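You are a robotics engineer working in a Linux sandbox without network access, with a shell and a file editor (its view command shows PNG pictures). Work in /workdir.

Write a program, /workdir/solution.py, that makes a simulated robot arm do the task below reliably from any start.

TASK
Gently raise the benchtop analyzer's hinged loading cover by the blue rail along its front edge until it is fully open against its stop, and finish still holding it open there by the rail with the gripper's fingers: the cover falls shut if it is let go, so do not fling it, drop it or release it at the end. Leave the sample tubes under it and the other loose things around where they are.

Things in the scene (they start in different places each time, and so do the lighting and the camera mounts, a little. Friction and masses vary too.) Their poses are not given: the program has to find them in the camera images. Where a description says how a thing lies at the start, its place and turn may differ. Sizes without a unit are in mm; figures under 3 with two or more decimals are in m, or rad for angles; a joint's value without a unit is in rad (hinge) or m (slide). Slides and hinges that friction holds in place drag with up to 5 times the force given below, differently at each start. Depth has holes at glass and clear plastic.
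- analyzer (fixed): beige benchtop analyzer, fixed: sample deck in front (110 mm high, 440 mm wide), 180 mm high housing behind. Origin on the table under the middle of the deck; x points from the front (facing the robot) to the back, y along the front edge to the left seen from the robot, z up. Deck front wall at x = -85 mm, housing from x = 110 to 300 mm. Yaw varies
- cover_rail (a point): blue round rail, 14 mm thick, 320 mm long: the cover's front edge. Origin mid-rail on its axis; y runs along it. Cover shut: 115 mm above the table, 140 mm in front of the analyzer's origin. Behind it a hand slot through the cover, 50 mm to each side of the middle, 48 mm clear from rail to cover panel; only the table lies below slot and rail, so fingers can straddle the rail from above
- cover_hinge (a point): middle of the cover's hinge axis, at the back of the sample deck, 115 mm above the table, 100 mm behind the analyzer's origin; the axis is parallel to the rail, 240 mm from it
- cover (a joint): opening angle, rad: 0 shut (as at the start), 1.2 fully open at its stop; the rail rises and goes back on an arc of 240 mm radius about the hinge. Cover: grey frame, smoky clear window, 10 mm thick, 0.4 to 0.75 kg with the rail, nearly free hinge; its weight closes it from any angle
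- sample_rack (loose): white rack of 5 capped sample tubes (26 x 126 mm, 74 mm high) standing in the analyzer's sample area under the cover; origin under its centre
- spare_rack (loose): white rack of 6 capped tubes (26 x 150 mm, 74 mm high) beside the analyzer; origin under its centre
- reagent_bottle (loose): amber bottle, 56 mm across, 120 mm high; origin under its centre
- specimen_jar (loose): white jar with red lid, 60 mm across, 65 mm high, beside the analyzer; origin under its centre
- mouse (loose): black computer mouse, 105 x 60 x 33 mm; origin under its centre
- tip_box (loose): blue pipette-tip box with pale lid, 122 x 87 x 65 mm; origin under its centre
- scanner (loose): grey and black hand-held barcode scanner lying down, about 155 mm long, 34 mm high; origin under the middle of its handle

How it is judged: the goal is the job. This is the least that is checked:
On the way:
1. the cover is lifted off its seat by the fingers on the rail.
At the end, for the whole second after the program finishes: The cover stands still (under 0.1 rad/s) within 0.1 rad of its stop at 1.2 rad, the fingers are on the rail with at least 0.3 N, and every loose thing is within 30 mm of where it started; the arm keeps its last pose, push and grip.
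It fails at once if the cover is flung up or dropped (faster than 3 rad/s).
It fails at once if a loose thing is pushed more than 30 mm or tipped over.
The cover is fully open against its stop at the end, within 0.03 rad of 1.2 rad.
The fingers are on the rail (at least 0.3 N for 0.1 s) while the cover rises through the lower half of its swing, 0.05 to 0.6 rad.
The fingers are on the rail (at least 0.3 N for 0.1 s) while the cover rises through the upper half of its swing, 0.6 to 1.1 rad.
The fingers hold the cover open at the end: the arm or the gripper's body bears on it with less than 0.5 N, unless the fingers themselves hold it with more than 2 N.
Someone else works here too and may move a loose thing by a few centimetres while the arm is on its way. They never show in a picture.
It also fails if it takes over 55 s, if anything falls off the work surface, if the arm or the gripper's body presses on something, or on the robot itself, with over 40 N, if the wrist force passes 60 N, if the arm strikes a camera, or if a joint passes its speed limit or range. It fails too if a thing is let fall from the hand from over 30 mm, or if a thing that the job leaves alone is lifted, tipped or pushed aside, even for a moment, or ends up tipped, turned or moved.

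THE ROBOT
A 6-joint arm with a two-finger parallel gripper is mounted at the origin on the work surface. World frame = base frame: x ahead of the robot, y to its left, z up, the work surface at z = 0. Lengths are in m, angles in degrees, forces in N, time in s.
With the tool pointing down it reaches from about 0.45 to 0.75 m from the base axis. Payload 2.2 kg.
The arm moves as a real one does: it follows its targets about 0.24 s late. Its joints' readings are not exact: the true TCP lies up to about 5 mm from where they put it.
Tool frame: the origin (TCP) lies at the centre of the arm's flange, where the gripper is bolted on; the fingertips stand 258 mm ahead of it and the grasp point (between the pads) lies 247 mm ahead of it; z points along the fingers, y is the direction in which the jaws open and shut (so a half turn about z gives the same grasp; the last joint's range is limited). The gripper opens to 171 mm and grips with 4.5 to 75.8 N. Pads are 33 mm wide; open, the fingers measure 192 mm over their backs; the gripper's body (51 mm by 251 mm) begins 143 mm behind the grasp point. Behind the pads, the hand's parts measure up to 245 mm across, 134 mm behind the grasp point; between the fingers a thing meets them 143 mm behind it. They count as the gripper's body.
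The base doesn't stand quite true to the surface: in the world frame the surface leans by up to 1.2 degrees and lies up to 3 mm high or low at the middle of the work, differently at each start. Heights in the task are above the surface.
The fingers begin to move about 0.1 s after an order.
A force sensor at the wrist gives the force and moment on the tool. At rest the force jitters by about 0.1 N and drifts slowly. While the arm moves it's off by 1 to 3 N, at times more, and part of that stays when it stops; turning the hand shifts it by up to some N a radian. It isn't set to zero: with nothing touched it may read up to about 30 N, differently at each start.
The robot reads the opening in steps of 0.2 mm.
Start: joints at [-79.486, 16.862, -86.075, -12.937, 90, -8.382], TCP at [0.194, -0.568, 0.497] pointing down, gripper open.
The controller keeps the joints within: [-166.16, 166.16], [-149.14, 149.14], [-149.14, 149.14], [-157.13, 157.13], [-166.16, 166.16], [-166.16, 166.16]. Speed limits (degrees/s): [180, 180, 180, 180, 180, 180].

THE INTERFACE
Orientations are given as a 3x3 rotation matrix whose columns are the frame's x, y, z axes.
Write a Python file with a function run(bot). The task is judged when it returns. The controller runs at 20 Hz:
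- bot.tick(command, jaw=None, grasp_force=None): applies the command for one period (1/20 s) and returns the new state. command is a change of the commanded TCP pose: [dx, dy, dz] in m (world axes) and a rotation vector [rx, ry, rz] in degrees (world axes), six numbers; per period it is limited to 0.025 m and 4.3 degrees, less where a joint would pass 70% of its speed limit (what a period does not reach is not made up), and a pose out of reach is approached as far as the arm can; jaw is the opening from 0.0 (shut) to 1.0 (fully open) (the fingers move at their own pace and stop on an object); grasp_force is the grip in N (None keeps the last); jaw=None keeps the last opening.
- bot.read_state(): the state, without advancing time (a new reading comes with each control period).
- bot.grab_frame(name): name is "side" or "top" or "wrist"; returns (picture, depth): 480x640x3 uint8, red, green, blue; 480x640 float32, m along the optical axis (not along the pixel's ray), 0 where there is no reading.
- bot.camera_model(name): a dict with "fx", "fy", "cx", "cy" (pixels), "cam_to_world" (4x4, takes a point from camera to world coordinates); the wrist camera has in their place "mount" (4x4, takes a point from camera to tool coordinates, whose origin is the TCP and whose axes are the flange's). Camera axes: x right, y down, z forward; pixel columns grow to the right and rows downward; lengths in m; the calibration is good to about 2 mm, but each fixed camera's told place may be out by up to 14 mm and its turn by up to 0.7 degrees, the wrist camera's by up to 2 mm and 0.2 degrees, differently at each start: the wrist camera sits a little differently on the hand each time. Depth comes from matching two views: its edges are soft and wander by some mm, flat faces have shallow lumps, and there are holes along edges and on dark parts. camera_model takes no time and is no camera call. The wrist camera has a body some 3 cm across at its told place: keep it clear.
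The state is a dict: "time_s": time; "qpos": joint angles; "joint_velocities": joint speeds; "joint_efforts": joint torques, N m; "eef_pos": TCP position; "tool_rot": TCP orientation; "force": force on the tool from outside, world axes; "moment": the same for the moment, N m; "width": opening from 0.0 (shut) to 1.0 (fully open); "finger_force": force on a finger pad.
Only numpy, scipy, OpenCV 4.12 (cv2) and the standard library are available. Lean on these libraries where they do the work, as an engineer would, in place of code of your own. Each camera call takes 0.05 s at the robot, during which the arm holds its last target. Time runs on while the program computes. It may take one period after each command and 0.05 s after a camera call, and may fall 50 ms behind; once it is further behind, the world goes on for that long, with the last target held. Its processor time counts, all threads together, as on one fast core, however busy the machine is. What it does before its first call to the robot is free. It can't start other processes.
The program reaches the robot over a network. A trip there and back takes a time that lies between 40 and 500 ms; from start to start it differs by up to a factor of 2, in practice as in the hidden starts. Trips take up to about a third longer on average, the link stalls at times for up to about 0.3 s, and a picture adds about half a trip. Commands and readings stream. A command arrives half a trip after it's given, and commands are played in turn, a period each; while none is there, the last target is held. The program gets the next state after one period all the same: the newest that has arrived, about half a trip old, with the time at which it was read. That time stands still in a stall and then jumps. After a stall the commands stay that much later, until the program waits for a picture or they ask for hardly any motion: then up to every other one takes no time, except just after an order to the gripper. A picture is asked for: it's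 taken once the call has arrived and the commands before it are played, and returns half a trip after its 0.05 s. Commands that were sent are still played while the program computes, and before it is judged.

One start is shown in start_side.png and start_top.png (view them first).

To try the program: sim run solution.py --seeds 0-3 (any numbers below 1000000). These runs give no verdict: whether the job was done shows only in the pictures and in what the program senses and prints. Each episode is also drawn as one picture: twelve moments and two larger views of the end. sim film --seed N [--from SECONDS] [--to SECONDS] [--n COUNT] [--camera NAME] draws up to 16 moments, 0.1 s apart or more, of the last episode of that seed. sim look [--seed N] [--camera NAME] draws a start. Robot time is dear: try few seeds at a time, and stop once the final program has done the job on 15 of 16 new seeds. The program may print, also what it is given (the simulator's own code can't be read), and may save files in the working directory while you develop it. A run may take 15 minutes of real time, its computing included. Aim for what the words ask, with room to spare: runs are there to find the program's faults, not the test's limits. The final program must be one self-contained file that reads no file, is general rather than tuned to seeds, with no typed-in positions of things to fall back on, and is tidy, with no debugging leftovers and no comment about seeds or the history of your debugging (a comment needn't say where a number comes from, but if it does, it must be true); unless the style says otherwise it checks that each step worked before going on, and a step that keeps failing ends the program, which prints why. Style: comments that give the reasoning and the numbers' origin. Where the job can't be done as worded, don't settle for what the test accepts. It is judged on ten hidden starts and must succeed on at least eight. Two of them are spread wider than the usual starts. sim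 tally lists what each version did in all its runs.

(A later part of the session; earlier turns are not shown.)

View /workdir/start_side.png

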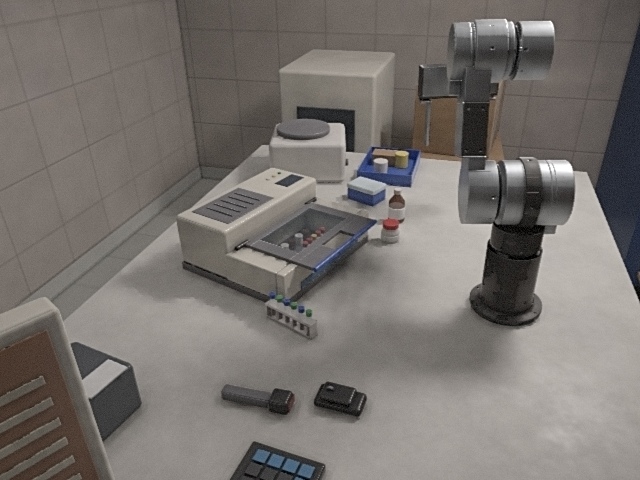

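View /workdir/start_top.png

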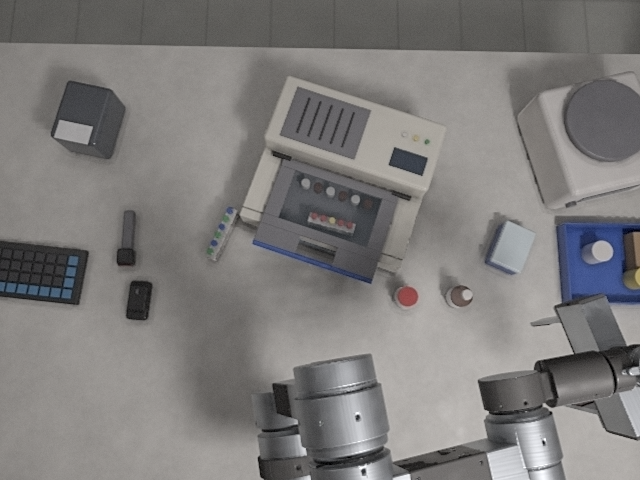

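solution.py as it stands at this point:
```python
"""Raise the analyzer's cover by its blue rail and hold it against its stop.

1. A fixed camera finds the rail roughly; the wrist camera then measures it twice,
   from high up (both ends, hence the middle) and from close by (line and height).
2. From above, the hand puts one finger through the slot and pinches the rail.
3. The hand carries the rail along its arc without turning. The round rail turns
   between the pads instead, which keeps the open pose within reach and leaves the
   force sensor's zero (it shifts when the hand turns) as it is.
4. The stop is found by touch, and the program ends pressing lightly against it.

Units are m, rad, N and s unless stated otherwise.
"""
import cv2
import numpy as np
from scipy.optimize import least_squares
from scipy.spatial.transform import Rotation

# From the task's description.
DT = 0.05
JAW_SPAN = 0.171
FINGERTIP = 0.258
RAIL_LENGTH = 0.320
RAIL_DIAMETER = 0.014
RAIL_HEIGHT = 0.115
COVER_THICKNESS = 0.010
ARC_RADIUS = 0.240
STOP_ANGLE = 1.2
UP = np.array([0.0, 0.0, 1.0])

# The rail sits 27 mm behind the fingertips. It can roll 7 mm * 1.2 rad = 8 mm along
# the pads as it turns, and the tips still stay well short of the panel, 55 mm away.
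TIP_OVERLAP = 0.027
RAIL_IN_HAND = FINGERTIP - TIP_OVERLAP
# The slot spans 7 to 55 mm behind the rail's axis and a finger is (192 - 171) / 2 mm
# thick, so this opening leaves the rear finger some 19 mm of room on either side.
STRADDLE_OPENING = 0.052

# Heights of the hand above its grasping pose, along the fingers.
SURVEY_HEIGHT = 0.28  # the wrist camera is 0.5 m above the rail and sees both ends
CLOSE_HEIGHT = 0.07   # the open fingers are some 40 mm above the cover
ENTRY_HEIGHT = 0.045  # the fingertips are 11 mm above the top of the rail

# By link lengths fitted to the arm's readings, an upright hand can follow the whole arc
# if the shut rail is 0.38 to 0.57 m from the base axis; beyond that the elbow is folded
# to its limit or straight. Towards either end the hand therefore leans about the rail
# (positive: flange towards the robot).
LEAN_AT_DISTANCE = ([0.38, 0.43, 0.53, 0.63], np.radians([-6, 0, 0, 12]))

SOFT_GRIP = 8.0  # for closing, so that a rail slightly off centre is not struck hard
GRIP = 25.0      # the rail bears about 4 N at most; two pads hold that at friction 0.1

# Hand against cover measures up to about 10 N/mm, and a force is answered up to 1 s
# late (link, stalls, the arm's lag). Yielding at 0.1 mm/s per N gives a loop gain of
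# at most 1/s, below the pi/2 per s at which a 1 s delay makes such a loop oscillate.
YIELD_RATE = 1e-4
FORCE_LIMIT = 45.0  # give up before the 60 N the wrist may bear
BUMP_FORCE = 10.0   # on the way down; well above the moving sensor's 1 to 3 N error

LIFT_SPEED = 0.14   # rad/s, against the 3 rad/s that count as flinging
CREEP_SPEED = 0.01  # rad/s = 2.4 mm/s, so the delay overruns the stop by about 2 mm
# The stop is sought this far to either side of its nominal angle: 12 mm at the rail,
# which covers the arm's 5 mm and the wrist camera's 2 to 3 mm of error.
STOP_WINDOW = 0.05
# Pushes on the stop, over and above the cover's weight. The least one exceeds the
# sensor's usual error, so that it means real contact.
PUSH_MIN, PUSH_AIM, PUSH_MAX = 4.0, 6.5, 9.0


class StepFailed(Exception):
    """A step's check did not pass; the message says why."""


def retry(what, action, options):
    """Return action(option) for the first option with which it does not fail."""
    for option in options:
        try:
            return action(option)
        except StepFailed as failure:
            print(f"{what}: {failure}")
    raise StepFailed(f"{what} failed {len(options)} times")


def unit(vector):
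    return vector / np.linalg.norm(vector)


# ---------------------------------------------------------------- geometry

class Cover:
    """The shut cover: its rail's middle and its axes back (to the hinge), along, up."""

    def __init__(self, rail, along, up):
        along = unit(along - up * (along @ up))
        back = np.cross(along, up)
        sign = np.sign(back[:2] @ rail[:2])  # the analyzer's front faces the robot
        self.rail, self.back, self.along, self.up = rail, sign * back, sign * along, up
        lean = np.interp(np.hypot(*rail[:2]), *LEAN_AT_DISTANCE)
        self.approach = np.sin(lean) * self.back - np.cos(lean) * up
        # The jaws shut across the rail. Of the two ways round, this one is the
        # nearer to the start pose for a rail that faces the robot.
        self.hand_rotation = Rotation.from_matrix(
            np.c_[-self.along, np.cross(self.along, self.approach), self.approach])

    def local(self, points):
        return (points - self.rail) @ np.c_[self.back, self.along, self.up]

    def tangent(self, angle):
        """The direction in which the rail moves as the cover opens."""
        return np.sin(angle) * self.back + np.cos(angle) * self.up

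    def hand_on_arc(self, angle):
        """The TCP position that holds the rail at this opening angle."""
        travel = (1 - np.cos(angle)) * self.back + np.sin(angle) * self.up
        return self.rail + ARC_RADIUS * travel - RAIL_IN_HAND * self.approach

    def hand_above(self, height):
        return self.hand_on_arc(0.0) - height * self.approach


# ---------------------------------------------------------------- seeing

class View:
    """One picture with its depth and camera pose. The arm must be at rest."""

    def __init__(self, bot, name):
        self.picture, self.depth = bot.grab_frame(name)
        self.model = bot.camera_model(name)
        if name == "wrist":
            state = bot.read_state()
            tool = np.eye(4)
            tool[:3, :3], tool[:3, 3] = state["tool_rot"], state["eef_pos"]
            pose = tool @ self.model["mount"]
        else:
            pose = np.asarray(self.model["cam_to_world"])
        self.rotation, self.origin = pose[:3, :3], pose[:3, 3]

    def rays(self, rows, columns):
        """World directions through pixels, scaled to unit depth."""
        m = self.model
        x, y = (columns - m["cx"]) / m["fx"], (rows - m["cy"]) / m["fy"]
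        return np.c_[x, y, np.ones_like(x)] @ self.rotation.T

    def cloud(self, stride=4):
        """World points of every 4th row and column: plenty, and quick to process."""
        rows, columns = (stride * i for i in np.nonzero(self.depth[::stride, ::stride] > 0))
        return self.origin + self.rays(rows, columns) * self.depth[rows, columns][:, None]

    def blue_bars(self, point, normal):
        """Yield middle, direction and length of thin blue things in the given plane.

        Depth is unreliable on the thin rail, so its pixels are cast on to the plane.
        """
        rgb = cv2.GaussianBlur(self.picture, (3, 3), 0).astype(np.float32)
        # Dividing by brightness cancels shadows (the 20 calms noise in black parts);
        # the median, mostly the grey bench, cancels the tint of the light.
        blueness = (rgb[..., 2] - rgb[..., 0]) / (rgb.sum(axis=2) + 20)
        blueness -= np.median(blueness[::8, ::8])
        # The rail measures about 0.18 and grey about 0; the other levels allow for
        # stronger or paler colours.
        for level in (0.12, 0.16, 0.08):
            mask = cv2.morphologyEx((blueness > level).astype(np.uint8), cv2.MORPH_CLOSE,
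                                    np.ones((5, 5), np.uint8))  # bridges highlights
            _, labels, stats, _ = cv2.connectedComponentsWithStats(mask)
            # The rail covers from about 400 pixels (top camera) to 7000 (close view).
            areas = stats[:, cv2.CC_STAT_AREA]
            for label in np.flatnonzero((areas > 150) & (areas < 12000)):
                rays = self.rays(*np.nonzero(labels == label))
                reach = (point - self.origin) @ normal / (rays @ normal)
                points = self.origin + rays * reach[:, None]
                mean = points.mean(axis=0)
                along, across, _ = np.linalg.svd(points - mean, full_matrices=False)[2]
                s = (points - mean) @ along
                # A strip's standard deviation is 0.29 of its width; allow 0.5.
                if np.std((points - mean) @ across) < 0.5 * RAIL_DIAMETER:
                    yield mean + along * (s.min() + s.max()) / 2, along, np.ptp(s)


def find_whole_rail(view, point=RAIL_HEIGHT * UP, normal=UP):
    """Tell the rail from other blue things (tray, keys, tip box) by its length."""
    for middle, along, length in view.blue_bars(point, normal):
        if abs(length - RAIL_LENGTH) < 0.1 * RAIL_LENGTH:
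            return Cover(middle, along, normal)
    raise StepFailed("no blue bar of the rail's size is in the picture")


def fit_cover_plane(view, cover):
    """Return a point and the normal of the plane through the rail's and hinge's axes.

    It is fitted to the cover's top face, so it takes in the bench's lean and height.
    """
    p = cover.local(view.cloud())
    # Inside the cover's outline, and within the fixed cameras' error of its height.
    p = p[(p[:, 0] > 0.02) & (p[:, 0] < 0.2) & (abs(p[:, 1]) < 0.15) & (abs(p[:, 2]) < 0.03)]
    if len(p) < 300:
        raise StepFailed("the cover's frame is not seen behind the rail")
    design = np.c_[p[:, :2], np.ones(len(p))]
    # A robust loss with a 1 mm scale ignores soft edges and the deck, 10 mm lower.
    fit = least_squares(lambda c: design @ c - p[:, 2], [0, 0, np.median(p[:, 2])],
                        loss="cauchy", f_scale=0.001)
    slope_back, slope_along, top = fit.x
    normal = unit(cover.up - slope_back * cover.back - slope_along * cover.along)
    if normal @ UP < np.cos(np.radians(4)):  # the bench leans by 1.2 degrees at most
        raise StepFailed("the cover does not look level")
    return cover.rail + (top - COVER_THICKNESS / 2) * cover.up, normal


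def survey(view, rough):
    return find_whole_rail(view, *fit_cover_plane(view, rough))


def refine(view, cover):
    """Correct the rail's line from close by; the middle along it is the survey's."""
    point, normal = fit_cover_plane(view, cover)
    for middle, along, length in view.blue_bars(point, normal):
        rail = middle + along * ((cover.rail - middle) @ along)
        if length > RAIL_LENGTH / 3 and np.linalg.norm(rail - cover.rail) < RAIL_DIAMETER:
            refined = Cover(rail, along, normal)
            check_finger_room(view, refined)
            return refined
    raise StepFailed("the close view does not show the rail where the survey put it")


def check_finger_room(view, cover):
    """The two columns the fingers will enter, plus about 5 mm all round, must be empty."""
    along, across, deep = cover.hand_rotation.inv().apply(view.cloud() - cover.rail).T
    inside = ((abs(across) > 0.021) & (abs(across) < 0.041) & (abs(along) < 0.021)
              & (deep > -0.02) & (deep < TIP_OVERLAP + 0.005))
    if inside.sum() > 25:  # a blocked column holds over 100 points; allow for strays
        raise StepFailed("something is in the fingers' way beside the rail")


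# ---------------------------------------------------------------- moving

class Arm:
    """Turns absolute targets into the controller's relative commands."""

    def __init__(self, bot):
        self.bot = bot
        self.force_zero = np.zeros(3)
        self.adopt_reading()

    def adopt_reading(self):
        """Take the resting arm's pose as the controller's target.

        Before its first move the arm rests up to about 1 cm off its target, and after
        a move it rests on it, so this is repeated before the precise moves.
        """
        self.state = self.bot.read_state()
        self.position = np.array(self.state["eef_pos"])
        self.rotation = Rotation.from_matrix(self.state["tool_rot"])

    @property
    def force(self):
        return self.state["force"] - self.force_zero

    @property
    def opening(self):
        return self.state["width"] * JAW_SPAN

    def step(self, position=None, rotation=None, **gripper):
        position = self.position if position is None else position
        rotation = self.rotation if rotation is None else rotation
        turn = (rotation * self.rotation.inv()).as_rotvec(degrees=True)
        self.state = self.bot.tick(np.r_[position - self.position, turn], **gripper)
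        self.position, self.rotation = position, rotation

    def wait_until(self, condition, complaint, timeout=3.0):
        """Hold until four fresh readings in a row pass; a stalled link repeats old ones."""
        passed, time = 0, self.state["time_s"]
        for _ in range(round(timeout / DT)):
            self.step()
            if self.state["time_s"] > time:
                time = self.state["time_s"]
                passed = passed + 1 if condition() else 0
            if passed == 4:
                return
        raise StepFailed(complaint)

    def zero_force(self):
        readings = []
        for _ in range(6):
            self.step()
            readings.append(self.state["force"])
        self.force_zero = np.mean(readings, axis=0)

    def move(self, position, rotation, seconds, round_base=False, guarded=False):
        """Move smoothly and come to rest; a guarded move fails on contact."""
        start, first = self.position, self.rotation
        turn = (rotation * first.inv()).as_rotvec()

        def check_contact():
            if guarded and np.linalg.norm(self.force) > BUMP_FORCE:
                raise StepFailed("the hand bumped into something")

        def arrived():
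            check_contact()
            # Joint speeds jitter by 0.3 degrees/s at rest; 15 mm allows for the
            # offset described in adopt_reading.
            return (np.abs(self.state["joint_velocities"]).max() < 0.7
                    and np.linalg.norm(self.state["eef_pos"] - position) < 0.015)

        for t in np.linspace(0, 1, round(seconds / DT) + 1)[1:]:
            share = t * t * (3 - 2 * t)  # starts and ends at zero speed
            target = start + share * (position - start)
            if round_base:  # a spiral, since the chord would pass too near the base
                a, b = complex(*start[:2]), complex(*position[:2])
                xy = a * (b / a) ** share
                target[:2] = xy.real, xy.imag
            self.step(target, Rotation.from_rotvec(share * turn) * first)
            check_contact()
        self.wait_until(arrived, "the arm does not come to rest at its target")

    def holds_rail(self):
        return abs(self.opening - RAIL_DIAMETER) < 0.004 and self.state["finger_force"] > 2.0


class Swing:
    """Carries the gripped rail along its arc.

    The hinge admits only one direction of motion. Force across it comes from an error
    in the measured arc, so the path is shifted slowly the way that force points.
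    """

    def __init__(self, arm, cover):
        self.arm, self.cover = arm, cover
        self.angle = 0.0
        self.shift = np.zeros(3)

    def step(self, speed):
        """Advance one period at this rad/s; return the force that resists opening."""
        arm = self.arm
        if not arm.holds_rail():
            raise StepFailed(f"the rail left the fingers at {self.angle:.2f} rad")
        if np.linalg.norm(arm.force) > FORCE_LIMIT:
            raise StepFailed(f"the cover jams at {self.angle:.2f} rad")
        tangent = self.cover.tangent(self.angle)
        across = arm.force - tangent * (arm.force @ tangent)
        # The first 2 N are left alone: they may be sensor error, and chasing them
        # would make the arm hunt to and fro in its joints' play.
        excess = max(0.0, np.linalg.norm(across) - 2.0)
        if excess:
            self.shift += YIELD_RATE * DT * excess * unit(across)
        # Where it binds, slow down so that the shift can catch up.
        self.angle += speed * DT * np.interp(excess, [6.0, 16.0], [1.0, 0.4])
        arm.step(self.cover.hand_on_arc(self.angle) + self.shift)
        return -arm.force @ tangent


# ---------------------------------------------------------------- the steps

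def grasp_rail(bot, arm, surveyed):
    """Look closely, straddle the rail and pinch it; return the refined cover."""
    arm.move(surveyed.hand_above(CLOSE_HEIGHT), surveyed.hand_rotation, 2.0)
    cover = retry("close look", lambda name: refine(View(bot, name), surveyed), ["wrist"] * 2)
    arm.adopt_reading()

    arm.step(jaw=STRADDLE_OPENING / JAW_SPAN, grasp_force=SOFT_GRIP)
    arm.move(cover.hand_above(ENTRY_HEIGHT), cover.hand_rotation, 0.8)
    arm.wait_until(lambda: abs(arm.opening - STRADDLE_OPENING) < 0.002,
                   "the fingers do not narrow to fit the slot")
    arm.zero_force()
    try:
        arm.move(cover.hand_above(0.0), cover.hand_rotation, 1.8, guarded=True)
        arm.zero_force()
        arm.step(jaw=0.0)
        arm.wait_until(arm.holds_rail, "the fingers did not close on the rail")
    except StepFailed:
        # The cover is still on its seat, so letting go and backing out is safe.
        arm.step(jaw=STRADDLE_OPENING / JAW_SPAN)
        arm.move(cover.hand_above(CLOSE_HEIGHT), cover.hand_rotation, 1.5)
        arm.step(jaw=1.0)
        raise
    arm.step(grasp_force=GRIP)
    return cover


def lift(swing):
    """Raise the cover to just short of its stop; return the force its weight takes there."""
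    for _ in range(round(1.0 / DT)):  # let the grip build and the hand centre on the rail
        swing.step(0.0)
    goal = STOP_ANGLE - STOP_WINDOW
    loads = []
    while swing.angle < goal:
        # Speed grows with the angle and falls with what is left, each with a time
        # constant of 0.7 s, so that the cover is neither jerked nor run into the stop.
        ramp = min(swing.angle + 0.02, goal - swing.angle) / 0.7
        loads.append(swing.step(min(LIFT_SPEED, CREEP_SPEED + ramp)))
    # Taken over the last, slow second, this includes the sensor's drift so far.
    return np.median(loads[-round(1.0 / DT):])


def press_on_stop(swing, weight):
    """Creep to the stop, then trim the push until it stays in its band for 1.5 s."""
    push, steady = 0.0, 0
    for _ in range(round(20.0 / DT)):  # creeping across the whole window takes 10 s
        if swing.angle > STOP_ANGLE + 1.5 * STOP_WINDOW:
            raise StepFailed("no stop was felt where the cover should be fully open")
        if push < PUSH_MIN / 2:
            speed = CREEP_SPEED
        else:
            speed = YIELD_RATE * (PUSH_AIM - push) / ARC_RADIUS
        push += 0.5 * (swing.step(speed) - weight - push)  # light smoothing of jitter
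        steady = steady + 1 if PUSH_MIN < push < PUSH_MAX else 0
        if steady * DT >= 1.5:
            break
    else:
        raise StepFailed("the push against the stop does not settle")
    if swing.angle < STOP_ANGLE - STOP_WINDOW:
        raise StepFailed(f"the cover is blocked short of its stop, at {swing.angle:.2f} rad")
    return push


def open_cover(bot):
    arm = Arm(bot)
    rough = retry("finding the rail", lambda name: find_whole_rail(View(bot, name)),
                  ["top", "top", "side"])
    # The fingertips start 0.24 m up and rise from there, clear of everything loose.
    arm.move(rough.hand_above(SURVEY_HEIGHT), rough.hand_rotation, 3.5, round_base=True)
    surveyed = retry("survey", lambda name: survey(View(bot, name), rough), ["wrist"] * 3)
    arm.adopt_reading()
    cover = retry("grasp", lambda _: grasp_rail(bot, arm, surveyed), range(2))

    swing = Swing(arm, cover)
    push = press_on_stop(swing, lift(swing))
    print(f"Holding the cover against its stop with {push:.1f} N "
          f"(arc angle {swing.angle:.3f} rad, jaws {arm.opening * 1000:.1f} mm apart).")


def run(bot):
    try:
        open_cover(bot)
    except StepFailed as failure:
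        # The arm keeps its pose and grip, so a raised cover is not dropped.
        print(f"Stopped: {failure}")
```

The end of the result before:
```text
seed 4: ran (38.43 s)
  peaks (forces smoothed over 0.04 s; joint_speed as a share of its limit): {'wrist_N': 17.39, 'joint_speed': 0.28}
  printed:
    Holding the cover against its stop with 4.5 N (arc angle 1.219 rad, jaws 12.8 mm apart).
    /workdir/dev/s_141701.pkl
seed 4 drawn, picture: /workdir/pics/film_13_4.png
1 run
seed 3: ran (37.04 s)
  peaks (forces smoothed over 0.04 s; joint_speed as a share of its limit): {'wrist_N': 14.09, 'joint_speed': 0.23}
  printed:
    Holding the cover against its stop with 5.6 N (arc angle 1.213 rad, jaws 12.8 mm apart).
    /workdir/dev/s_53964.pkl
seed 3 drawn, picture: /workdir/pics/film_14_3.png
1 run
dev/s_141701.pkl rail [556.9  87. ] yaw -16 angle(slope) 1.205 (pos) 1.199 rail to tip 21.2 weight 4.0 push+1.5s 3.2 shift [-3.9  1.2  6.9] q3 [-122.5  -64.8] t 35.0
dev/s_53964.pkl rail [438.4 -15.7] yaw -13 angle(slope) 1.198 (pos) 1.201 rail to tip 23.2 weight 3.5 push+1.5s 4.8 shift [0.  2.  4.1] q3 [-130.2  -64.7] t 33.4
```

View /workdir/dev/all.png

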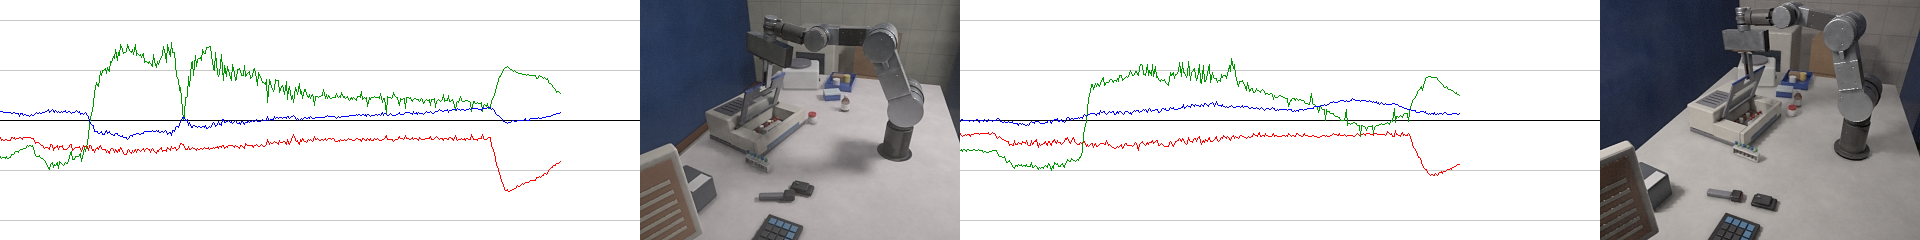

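```bash
cd /workdir; sed -i 's/stays in its band for 1.5 s/stays in its band for 2.5 s/; s/steady \* DT >= 1.5/steady * DT >= 2.5/' solution.py; rm dev/s_*; cat solution.py dev/wrap.py > dev/try.py; sim run dev/try.py --seeds 100-107 | grep -v drawn; python3 dev/chk.py $(ls -tr dev/s_*.pkl)
```

View /workdir/dev/all.png

```text
seed 100: ran (39.72 s, 0.2 s of it while the program computed)
  peaks (forces smoothed over 0.04 s; joint_speed as a share of its limit): {'wrist_N': 14.47, 'joint_speed': 0.26}
  printed:
    Holding the cover against its stop with 5.8 N (arc angle 1.212 rad, jaws 12.8 mm apart).
    /workdir/dev/s_148571.pkl
seed 101: ran (37.91 s, 0.43 s of it while the program computed)
  peaks (forces smoothed over 0.04 s; joint_speed as a share of its limit): {'wrist_N': 15.36, 'joint_speed': 0.25}
  printed:
    Holding the cover against its stop with 5.8 N (arc angle 1.205 rad, jaws 12.8 mm apart).
    /workdir/dev/s_127931.pkl
seed 102: ran (39.9 s, 0.46 s of it while the program computed)
  peaks (forces smoothed over 0.04 s; joint_speed as a share of its limit): {'wrist_N': 16.98, 'joint_speed': 0.19}
  printed:
    Holding the cover against its stop with 4.9 N (arc angle 1.219 rad, jaws 12.8 mm apart).
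    /workdir/dev/s_129758.pkl
seed 103: ran (42.7 s, 0.23 s of it while the program computed)
  peaks (forces smoothed over 0.04 s; joint_speed as a share of its limit): {'wrist_N': 17.62, 'joint_speed': 0.2}
  printed:
    Holding the cover against its stop with 5.3 N (arc angle 1.218 rad, jaws 12.8 mm apart).
    /workdir/dev/s_30363.pkl
seed 104: ran (37.67 s)
  peaks (forces smoothed over 0.04 s; joint_speed as a share of its limit): {'wrist_N': 13.84, 'joint_speed': 0.3}
  printed:
    Holding the cover against its stop with 5.3 N (arc angle 1.214 rad, jaws 12.8 mm apart).
    /workdir/dev/s_24279.pkl
seed 105: ran (40.06 s, 0.44 s of it while the program computed)
  peaks (forces smoothed over 0.04 s; joint_speed as a share of its limit): {'wrist_N': 15.31, 'joint_speed': 0.29}
  printed:
    Holding the cover against its stop with 5.6 N (arc angle 1.213 rad, jaws 12.8 mm apart).
    /workdir/dev/s_54482.pkl
seed 106: ran (37.78 s, 0.26 s of it while the program computed)
  peaks (forces smoothed over 0.04 s; joint_speed as a share of its limit): {'wrist_N': 15.31, 'joint_speed': 0.18}
  printed:
    Holding the cover against its stop with 5.4 N (arc angle 1.212 rad, jaws 12.8 mm apart).
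    /workdir/dev/s_11536.pkl
seed 107: ran (40.33 s, 0.12 s of it while the program computed)
  peaks (forces smoothed over 0.04 s; joint_speed as a share of its limit): {'wrist_N': 13.77, 'joint_speed': 0.2}
  printed:
    Holding the cover against its stop with 5.5 N (arc angle 1.212 rad, jaws 12.8 mm apart).
    /workdir/dev/s_5434.pkl
8 run
dev/s_127931.pkl rail [512.8 -46.2] yaw -23 angle(slope) 1.198 (pos) 1.200 rail to tip 25.4 weight 3.8 push+1.5s 5.5 shift [1.5 0.3 2.2] q3 [-122.1  -56.9] t 34.4
dev/s_148571.pkl rail [443.7  73.1] yaw -17 angle(slope) 1.204 (pos) 1.196 rail to tip 23.1 weight 3.1 push+1.5s 5.4 shift [0.1 1.7 5. ] q3 [-133.3  -71.7] t 36.0
dev/s_129758.pkl rail [434.8 -12.8] yaw 12 angle(slope) 1.203 (pos) 1.197 rail to tip 21.5 weight 3.8 push+1.5s 4.1 shift [-2.5  0.1  6.3] q3 [-137.2  -75.5] t 36.1
dev/s_30363.pkl rail [ 418.3 -110.7] yaw -9 angle(slope) 1.200 (pos) 1.202 rail to tip 22.9 weight 3.3 push+1.5s 5.4 shift [0.  1.4 5.4] q3 [-138.3  -76.2] t 39.0
dev/s_24279.pkl rail [495.3 100.6] yaw -27 angle(slope) 1.203 (pos) 1.199 rail to tip 23.7 weight 3.3 push+1.5s 4.8 shift [-0.6  0.9  4.5] q3 [-122.   -60.6] t 34.1
dev/s_11536.pkl rail [ 498.5 -121. ] yaw 7 angle(slope) 1.207 (pos) 1.195 rail to tip 23.9 weight 3.1 push+1.5s 4.7 shift [-0.2  1.1  3.6] q3 [-121.9  -56.7] t 34.1
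dev/s_54482.pkl rail [480.6 188.5] yaw -9 angle(slope) 1.195 (pos) 1.200 rail to tip 23.7 weight 3.5 push+1.5s 4.8 shift [1.  0.5 4.5] q3 [-119.4  -52.6] t 36.4
dev/s_5434.pkl rail [513.2 -13.2] yaw 2 angle(slope) 1.191 (pos) 1.207 rail to tip 22.9 weight 3.0 push+1.5s 5.6 shift [ 0.1 -0.6  4.2] q3 [-120.8  -50.8] t 36.6
```

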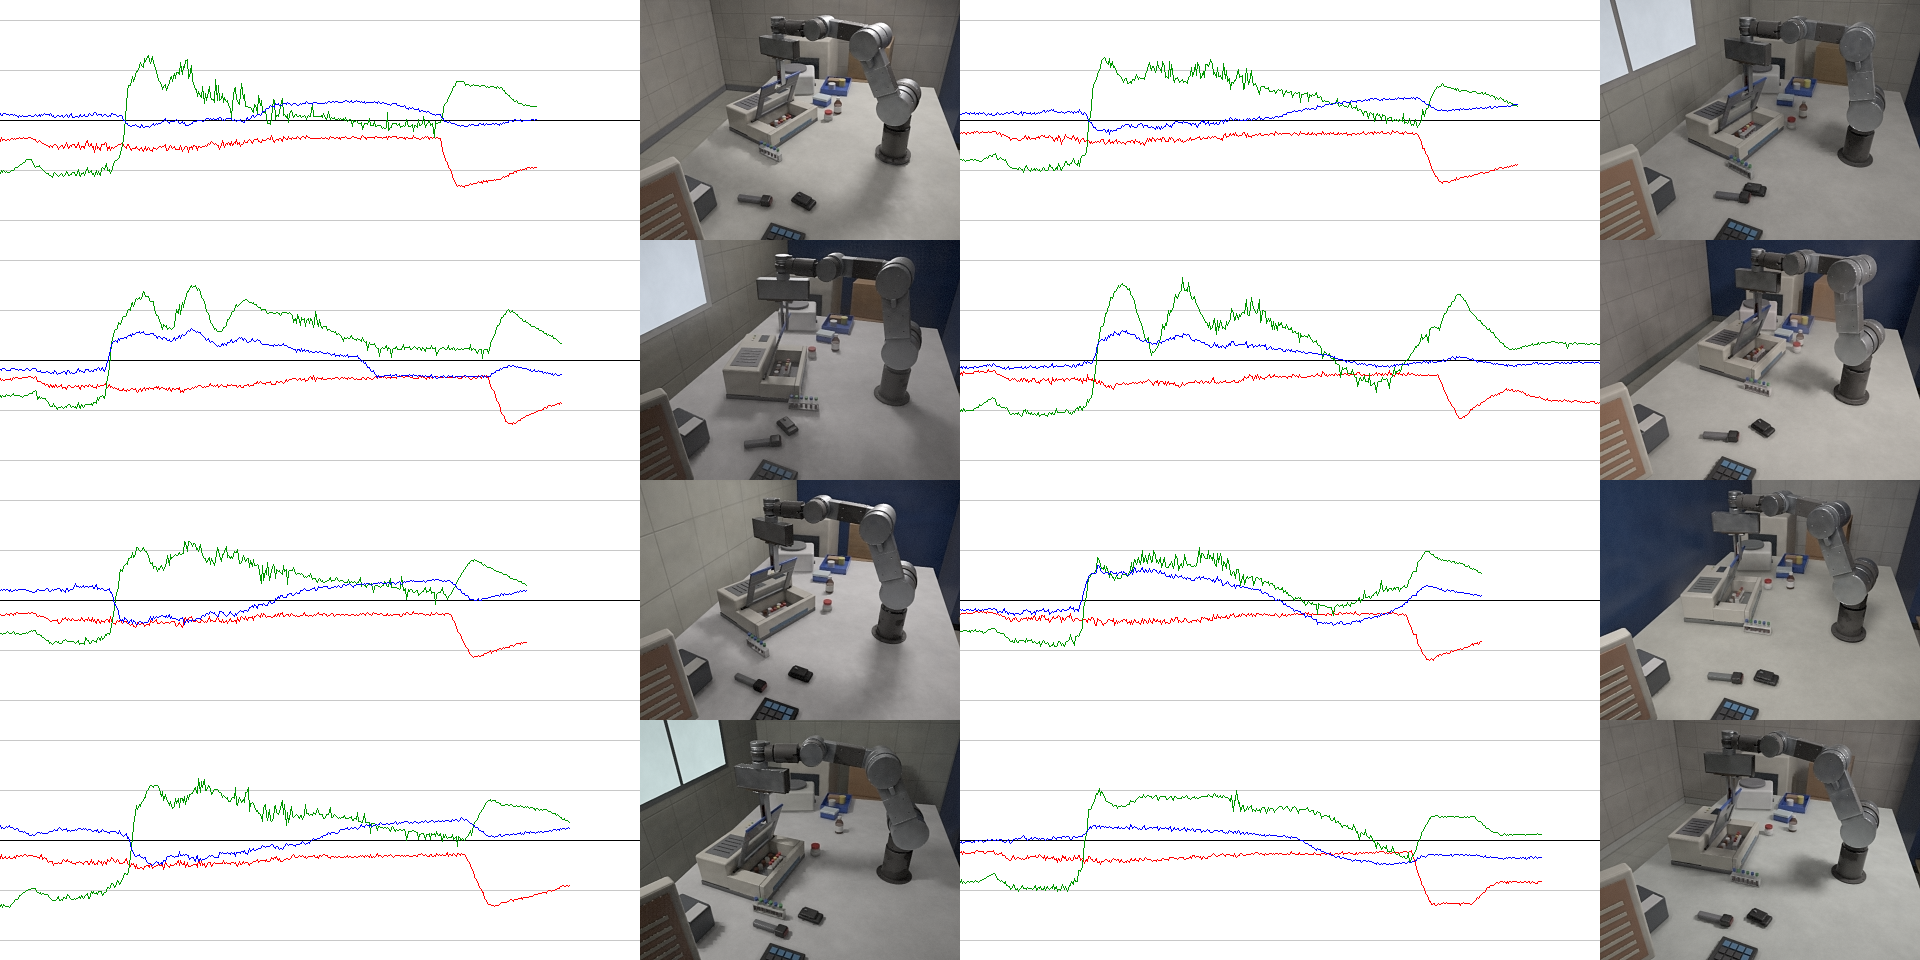

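```bash
cd /workdir; cat > dev/m.py <<'E'
import sys,glob,pickle;sys.path.insert(0,'.')
from solution import *
class B:
    def __init__(s,p):s.p=p
    def grab_frame(s,n):return s.p[1]
    def camera_model(s,n):return s.p[2]
    def read_state(s):return s.p[3]
for f in glob.glob('dev/s_*.pkl'):
    log,pics,notes,cov=pickle.load(open(f,'rb'));V=[View(B(p),p[0]) for p in pics[:3]]
    a=find_whole_rail(V[0]);b=survey(V[1],a);c=refine(V[2],b)
    L=[round(l,3) for _,_,l in V[1].blue_bars(b.rail,b.up) if l>.2]
    al,ac,de=c.hand_rotation.inv().apply(V[2].cloud()-c.rail).T
    n=((abs(ac)>.021)&(abs(ac)<.041)&(abs(al)<.021)&(de>-.02)&(de<.032)).sum()
    rgb=V[2].picture.astype('f4');bl=(rgb[...,2]-rgb[...,0])/(rgb.sum(2)+20)
    print((b.local(a.rail)*1e3).round(1),(c.local(b.rail)*1e3).round(1),np.array(L),'inside',n,'area',(bl[:380]>.12).sum(),np.median(bl[bl>.12]).round(2))
E
python3 dev/m.py
sed -i 's/# the rail bears about 4 N at most; two pads hold that at friction 0.1/# the cover weighs up to about 4 N at the rail; enough at friction 0.1/' solution.py
sim run solution.py --seeds 200-207
```

```text
[ -1.  -22.1   5.6] [ 0.1  0.  -1. ] [0.323 0.32  0.324] inside 0 area 6604 0.2
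[20.3  0.2  9.5] [-1.2 -0.  -1.9] [0.324 0.322 0.326] inside 0 area 6895 0.22
[  6.6 -27.5   1.7] [-1.  -0.   0.5] [0.319 0.316 0.321] inside 0 area 6140 0.17
[21.2 17.1 -1.8] [-1.5  0.   0.7] [0.32  0.317 0.322] inside 0 area 6469 0.21
[ 3.9 13.2  7.8] [-0.2 -0.  -1.3] [0.321 0.323] inside 0 area 5719 0.15
[ 7.7 -8.6 -1.7] [-0.9  0.   2.2] [0.317 0.316 0.32 ] inside 0 area 6793 0.23
[ -0.6 -14.4   3.4] [ 0.5 -0.  -0.1] [0.206 0.323] inside 0 area 5968 0.18
[-11.8  -3.1   0.5] [-1.6 -0.   0.1] [0.321 0.318 0.323] inside 0 area 6633 0.2
seed 200: ran (38.51 s, 0.29 s of it while the program computed)
  peaks (forces smoothed over 0.04 s; joint_speed as a share of its limit): {'wrist_N': 17.25, 'joint_speed': 0.2}
  printed:
    Holding the cover against its stop with 5.3 N (arc angle 1.213 rad, jaws 12.8 mm apart).
seed 201: ran (37.68 s, 0.42 s of it while the program computed)
  peaks (forces smoothed over 0.04 s; joint_speed as a share of its limit): {'wrist_N': 15.16, 'joint_speed': 0.25}
  printed:
    Holding the cover against its stop with 5.6 N (arc angle 1.212 rad, jaws 12.8 mm apart).
seed 202: ran (35.93 s, 0.23 s of it while the program computed)
  peaks (forces smoothed over 0.04 s; joint_speed as a share of its limit): {'wrist_N': 14.12, 'joint_speed': 0.18}
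  printed:
    Holding the cover against its stop with 4.8 N (arc angle 1.214 rad, jaws 12.8 mm apart).
seed 203: ran (39.57 s, 0.18 s of it while the program computed)
  peaks (forces smoothed over 0.04 s; joint_speed as a share of its limit): {'wrist_N': 16.81, 'joint_speed': 0.27}
  printed:
    Holding the cover against its stop with 6.1 N (arc angle 1.213 rad, jaws 12.8 mm apart).
seed 204: ran (35.95 s, 0.11 s of it while the program computed)
  peaks (forces smoothed over 0.04 s; joint_speed as a share of its limit): {'wrist_N': 15.42, 'joint_speed': 0.3}
  printed:
    Holding the cover against its stop with 5.3 N (arc angle 1.218 rad, jaws 12.8 mm apart).
seed 205: ran (37.86 s, 0.09 s of it while the program computed)
  peaks (forces smoothed over 0.04 s; joint_speed as a share of its limit): {'wrist_N': 16.05, 'joint_speed': 0.25}
  printed:
    Holding the cover against its stop with 6.6 N (arc angle 1.208 rad, jaws 12.8 mm apart).
seed 206: ran (35.08 s)
  peaks (forces smoothed over 0.04 s; joint_speed as a share of its limit): {'wrist_N': 14.57, 'joint_speed': 0.18}
  printed:
    Holding the cover against its stop with 6.1 N (arc angle 1.211 rad, jaws 12.8 mm apart).
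seed 207: ran (38.93 s, 0.13 s of it while the program computed)
  peaks (forces smoothed over 0.04 s; joint_speed as a share of its limit): {'wrist_N': 15.41, 'joint_speed': 0.18}
  printed:
    Holding the cover against its stop with 5.5 N (arc angle 1.219 rad, jaws 12.8 mm apart).
seed 200 drawn, picture: /workdir/pics/film_30_200.png
seed 201 drawn, picture: /workdir/pics/film_30_201.png
seed 202 drawn, picture: /workdir/pics/film_30_202.png
seed 203 drawn, picture: /workdir/pics/film_30_203.png
seed 204 drawn, picture: /workdir/pics/film_30_204.png
seed 205 drawn, picture: /workdir/pics/film_30_205.png
seed 206 drawn, picture: /workdir/pics/film_30_206.png
seed 207 drawn, picture: /workdir/pics/film_30_207.png
8 run
```

```bash
cd /workdir; cat > dev/m2.py <<'E'
import sys,glob,pickle;sys.path.insert(0,'.')
import numpy as np,cv2
class B:
    def __init__(s,p,k):s.p=p;s.k=k
    def grab_frame(s,n):
        im=s.p[1][0].astype('f4');g=im.mean(2,keepdims=True);return np.clip(g+s.k*(im-g),0,255).astype('u1'),s.p[1][1]
    def camera_model(s,n):return s.p[2]
    def read_state(s):return s.p[3]
src=open('solution.py').read()
for lv in('(0.12, 0.16, 0.08)','(0.12, 0.16, 0.08, 0.05)'):
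  G={};exec(src.replace('(0.12, 0.16, 0.08)',lv),G)
  for k in(1,.8,.6,1.5):
    o=[]
    for f in glob.glob('dev/s_*.pkl'):
        log,pics,notes,cov=pickle.load(open(f,'rb'));V=[G['View'](B(p,k),p[0]) for p in pics[:3]]
        try:
            c=G['refine'](V[2],G['survey'](V[1],G['find_whole_rail'](V[0])));r=G['Cover'](*cov)
            o.append('%.1fmm/%.1fdeg'%(np.linalg.norm(c.rail-r.rail)*1e3,np.degrees(c.along@r.back)))
        except G['StepFailed']:o.append('FAIL')
    print(lv,k,*o)
ims=[cv2.resize(cv2.imread(f)[675:],None,fx=.75,fy=.75) for f in sorted(glob.glob('pics/film_30_*'))]
cv2.imwrite('dev/all.png',np.vstack([np.hstack(ims[i:i+2]) for i in range(0,8,2)]))
E
python3 dev/m2.py
```

View /workdir/dev/all.png

```text
(0.12, 0.16, 0.08) 1 0.0mm/-0.0deg 0.0mm/0.0deg 0.0mm/0.0deg 0.0mm/-0.0deg 0.0mm/0.0deg 0.0mm/0.0deg 0.0mm/0.0deg 0.0mm/0.0deg
(0.12, 0.16, 0.08) 0.8 0.1mm/-0.0deg 0.1mm/-0.0deg 0.7mm/0.0deg 0.4mm/-0.2deg 0.5mm/0.1deg 0.0mm/0.0deg 0.8mm/0.3deg 0.1mm/-0.0deg
(0.12, 0.16, 0.08) 0.6 1.1mm/-0.4deg 0.2mm/0.0deg FAIL 1.6mm/-0.6deg 0.2mm/-0.0deg 0.2mm/0.0deg FAIL 0.5mm/-0.1deg
(0.12, 0.16, 0.08) 1.5 0.5mm/0.0deg 0.7mm/-0.0deg 0.1mm/-0.0deg 0.1mm/0.0deg 0.1mm/-0.0deg 0.1mm/-0.0deg 0.1mm/0.0deg 0.1mm/-0.0deg
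(0.12, 0.16, 0.08, 0.05) 1 0.0mm/-0.0deg 0.0mm/0.0deg 0.0mm/0.0deg 0.0mm/-0.0deg 0.0mm/0.0deg 0.0mm/0.0deg 0.0mm/0.0deg 0.0mm/0.0deg
(0.12, 0.16, 0.08, 0.05) 0.8 0.1mm/-0.0deg 0.1mm/-0.0deg 0.7mm/0.0deg 0.4mm/-0.2deg 0.5mm/0.1deg 0.0mm/0.0deg 0.8mm/0.3deg 0.1mm/-0.0deg
(0.12, 0.16, 0.08, 0.05) 0.6 1.1mm/-0.4deg 0.2mm/0.0deg 0.0mm/0.0deg 1.6mm/-0.6deg 0.2mm/-0.0deg 0.2mm/0.0deg 0.7mm/0.4deg 0.5mm/-0.1deg
(0.12, 0.16, 0.08, 0.05) 1.5 0.5mm/0.0deg 0.7mm/-0.0deg 0.1mm/-0.0deg 0.1mm/0.0deg 0.1mm/-0.0deg 0.1mm/-0.0deg 0.1mm/0.0deg 0.1mm/-0.0deg
```

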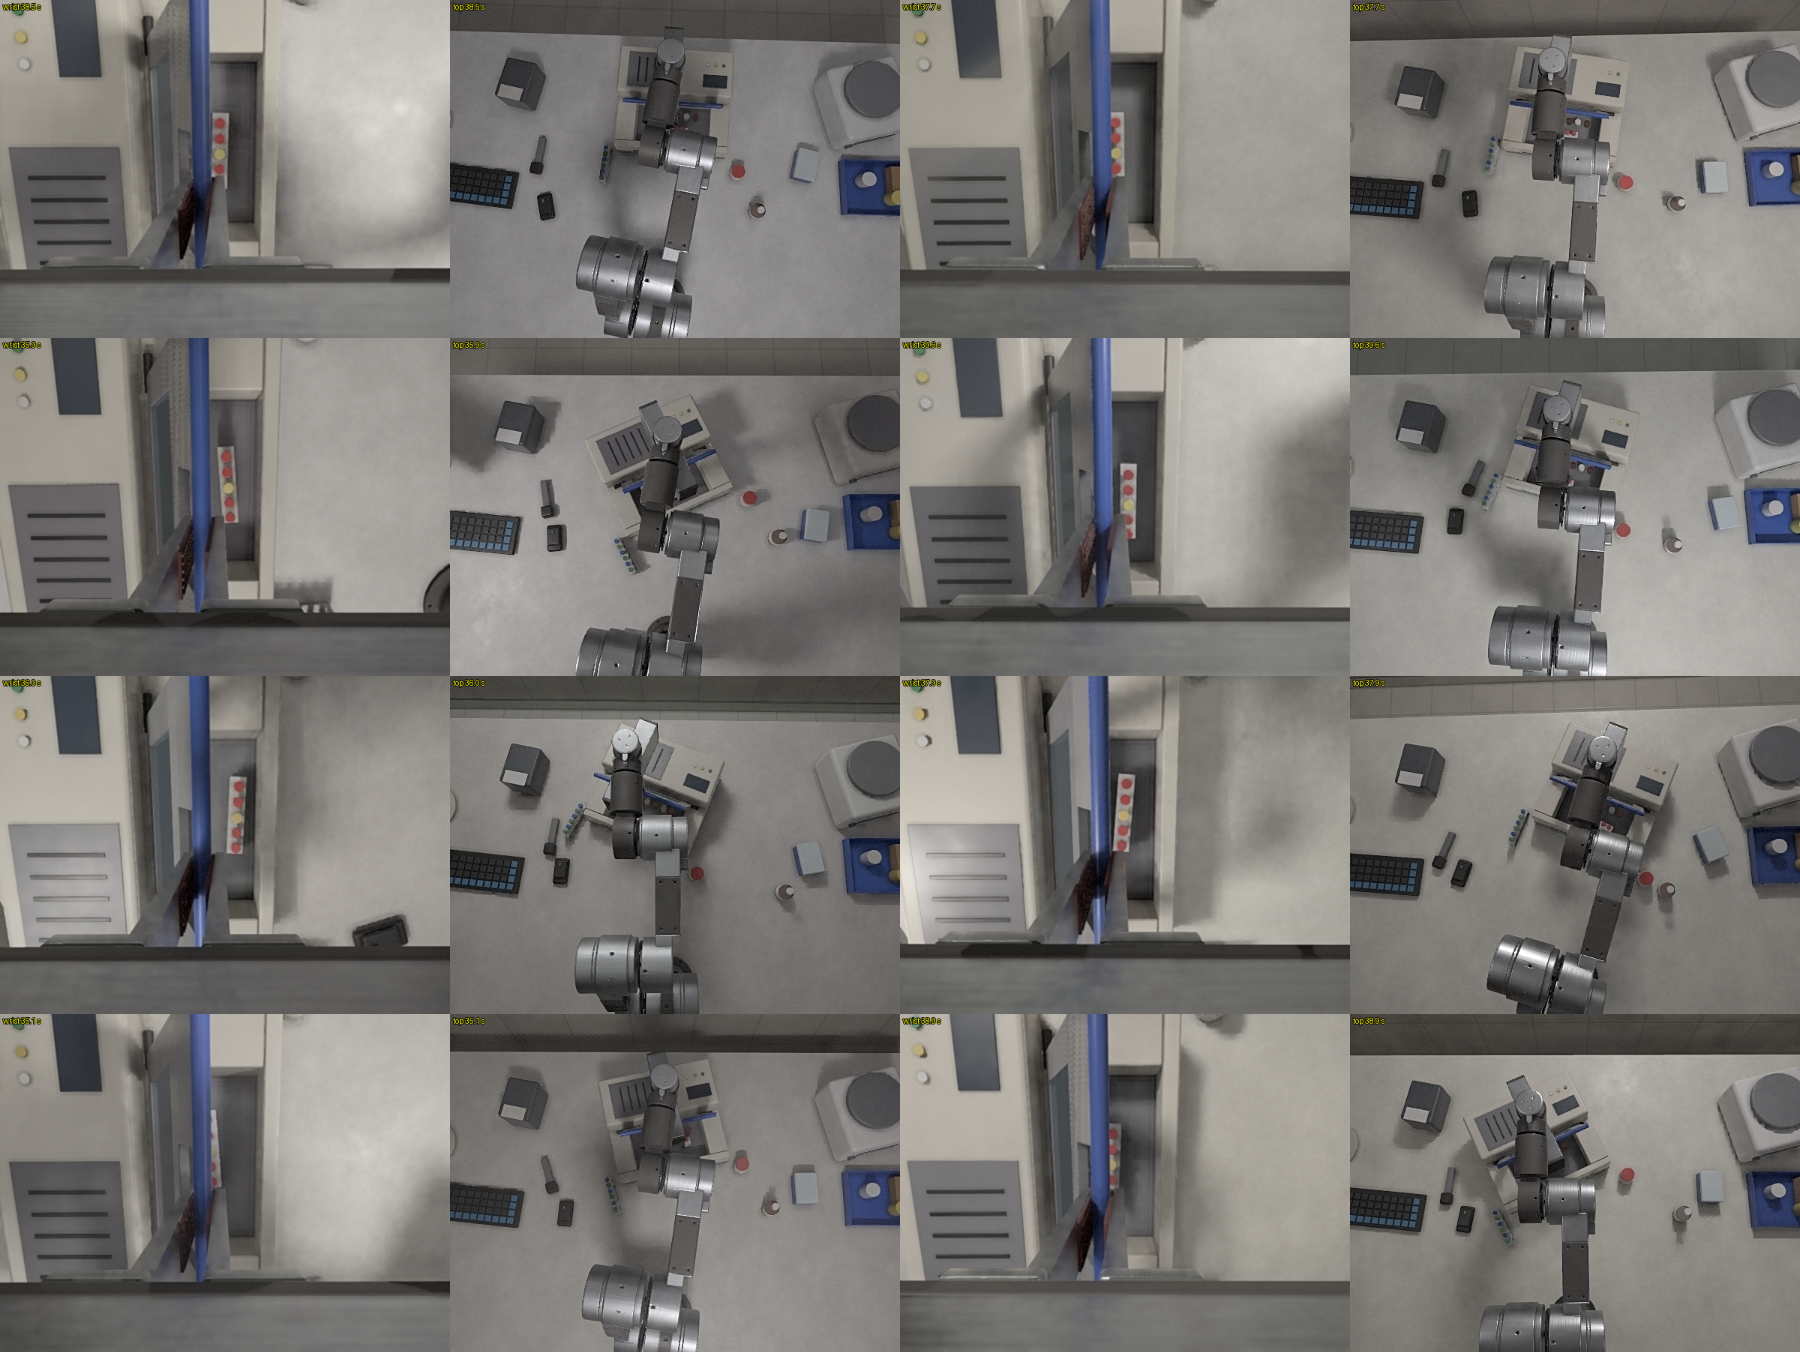

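```bash
cd /workdir; sed -i 's/(0.12, 0.16, 0.08)/(0.12, 0.16, 0.08, 0.05)/' solution.py; sim run solution.py --seeds 300-301; sim tally | tail -30; python3 -c "
import cv2,glob,numpy as np
cv2.imwrite('dev/all.png',np.vstack([cv2.imread(f)[675:] for f in sorted(glob.glob('pics/film_*_30[01].png'))]))"; sed -n 1,75p solution.py
```

View /workdir/dev/all.png

```text
seed 300: ran (37.0 s)
  peaks (forces smoothed over 0.04 s; joint_speed as a share of its limit): {'wrist_N': 16.24, 'joint_speed': 0.3}
  printed:
    Holding the cover against its stop with 4.4 N (arc angle 1.214 rad, jaws 12.8 mm apart).
seed 301: ran (34.86 s)
  peaks (forces smoothed over 0.04 s; joint_speed as a share of its limit): {'wrist_N': 11.46, 'joint_speed': 0.17}
  printed:
    Holding the cover against its stop with 7.1 N (arc angle 1.215 rad, jaws 12.8 mm apart).
seed 300 drawn, picture: /workdir/pics/film_32_300.png
seed 301 drawn, picture: /workdir/pics/film_32_301.png
2 run
version 1, dev/probe.py: 4 runs, on seeds 0-3; peak wrist force 0 N, highest fall 0 mm, largest shift of a thing to be left alone 0 mm
version 2, dev/probe2.py: 2 runs, on seeds 0,3; peak wrist force 1 N, highest fall 0 mm, largest shift of a thing to be left alone 0 mm
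version 3, dev/try.py: 2 runs, on seeds 0-1; peak wrist force 25 N, highest fall 0 mm, largest shift of a thing to be left alone 0 mm
version 4, dev/try.py: 4 runs, on seeds 2-5; peak wrist force 22 N, highest fall 0 mm, largest shift of a thing to be left alone 0 mm
version 5, dev/try_far.py: 1 runs, on seeds 4; peak wrist force 17 N, highest fall 0 mm, largest shift of a thing to be left alone 0 mm
version 6, dev/try_near.py: 1 runs, on seeds 3; peak wrist force 14 N, highest fall 0 mm, largest shift of a thing to be left alone 0 mm
version 7, dev/try.py: 8 runs, on seeds 100-107; peak wrist force 18 N, highest fall 0 mm, largest shift of a thing to be left alone 0 mm
version 8, solution.py: 8 runs, on seeds 200-207; peak wrist force 17 N, highest fall 0 mm, largest shift of a thing to be left alone 0 mm
version 9, solution.py as it stands: 2 runs, on seeds 300-301; peak wrist force 16 N, highest fall 0 mm, largest shift of a thing to be left alone 0 mm
"""Raise the analyzer's cover by its blue rail and hold it against its stop.

1. A fixed camera finds the rail roughly; the wrist camera then measures it twice,
   from high up (both ends, hence the middle) and from close by (line and height).
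2. From above, the hand puts one finger through the slot and pinches the rail.
3. The hand carries the rail along its arc without turning. The round rail turns
   between the pads instead, which keeps the open pose within reach and leaves the
   force sensor's zero (it shifts when the hand turns) as it is.
4. The stop is found by touch, and the program ends pressing lightly against it.

Units are m, rad, N and s unless stated otherwise.
"""
import cv2
import numpy as np
from scipy.optimize import least_squares
from scipy.spatial.transform import Rotation

# From the task's description.
DT = 0.05
JAW_SPAN = 0.171
FINGERTIP = 0.258
RAIL_LENGTH = 0.320
RAIL_DIAMETER = 0.014
RAIL_HEIGHT = 0.115
COVER_THICKNESS = 0.010
ARC_RADIUS = 0.240
STOP_ANGLE = 1.2
UP = np.array([0.0, 0.0, 1.0])

# The rail sits 27 mm behind the fingertips. It can roll 7 mm * 1.2 rad = 8 mm along
# the pads as it turns, and the tips still stay well short of the panel, 55 mm away.
TIP_OVERLAP = 0.027
RAIL_IN_HAND = FINGERTIP - TIP_OVERLAP
# The slot spans 7 to 55 mm behind the rail's axis and a finger is (192 - 171) / 2 mm
# thick, so this opening leaves the rear finger some 19 mm of room on either side.
STRADDLE_OPENING = 0.052

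# Heights of the hand above its grasping pose, along the fingers.
SURVEY_HEIGHT = 0.28  # the wrist camera is 0.5 m above the rail and sees both ends
CLOSE_HEIGHT = 0.07   # the open fingers are some 40 mm above the cover
ENTRY_HEIGHT = 0.045  # the fingertips are 11 mm above the top of the rail

# By link lengths fitted to the arm's readings, an upright hand can follow the whole arc
# if the shut rail is 0.38 to 0.57 m from the base axis; beyond that the elbow is folded
# to its limit or straight. Towards either end the hand therefore leans about the rail
# (positive: flange towards the robot).
LEAN_AT_DISTANCE = ([0.38, 0.43, 0.53, 0.63], np.radians([-6, 0, 0, 12]))

SOFT_GRIP = 8.0  # for closing, so that a rail slightly off centre is not struck hard
GRIP = 25.0      # the cover weighs up to about 4 N at the rail; enough at friction 0.1

# Hand against cover measures up to about 10 N/mm, and a force is answered up to 1 s
# late (link, stalls, the arm's lag). Yielding at 0.1 mm/s per N gives a loop gain of
# at most 1/s, below the pi/2 per s at which a 1 s delay makes such a loop oscillate.
YIELD_RATE = 1e-4
FORCE_LIMIT = 45.0  # give up before the 60 N the wrist may bear
BUMP_FORCE = 10.0   # on the way down; well above the moving sensor's 1 to 3 N error

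LIFT_SPEED = 0.14   # rad/s, against the 3 rad/s that count as flinging
CREEP_SPEED = 0.01  # rad/s = 2.4 mm/s, so the delay overruns the stop by about 2 mm
# The stop is sought this far to either side of its nominal angle: 12 mm at the rail,
# which covers the arm's 5 mm and the wrist camera's 2 to 3 mm of error.
STOP_WINDOW = 0.05
# Pushes on the stop, over and above the cover's weight. The least one exceeds the
# sensor's usual error, so that it means real contact.
PUSH_MIN, PUSH_AIM, PUSH_MAX = 4.0, 6.5, 9.0


class StepFailed(Exception):
    """A step's check did not pass; the message says why."""


def retry(what, action, options):
    """Return action(option) for the first option with which it does not fail."""
    for option in options:
```

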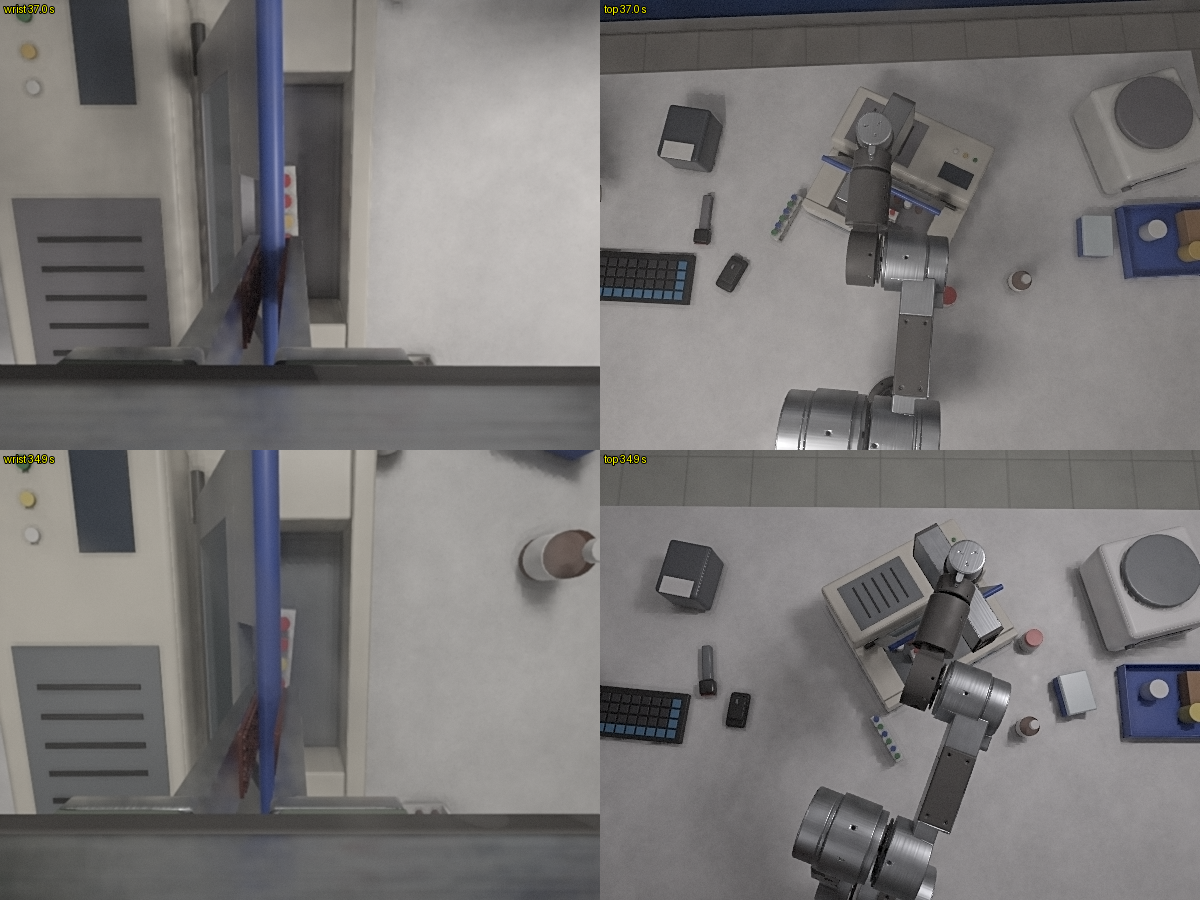

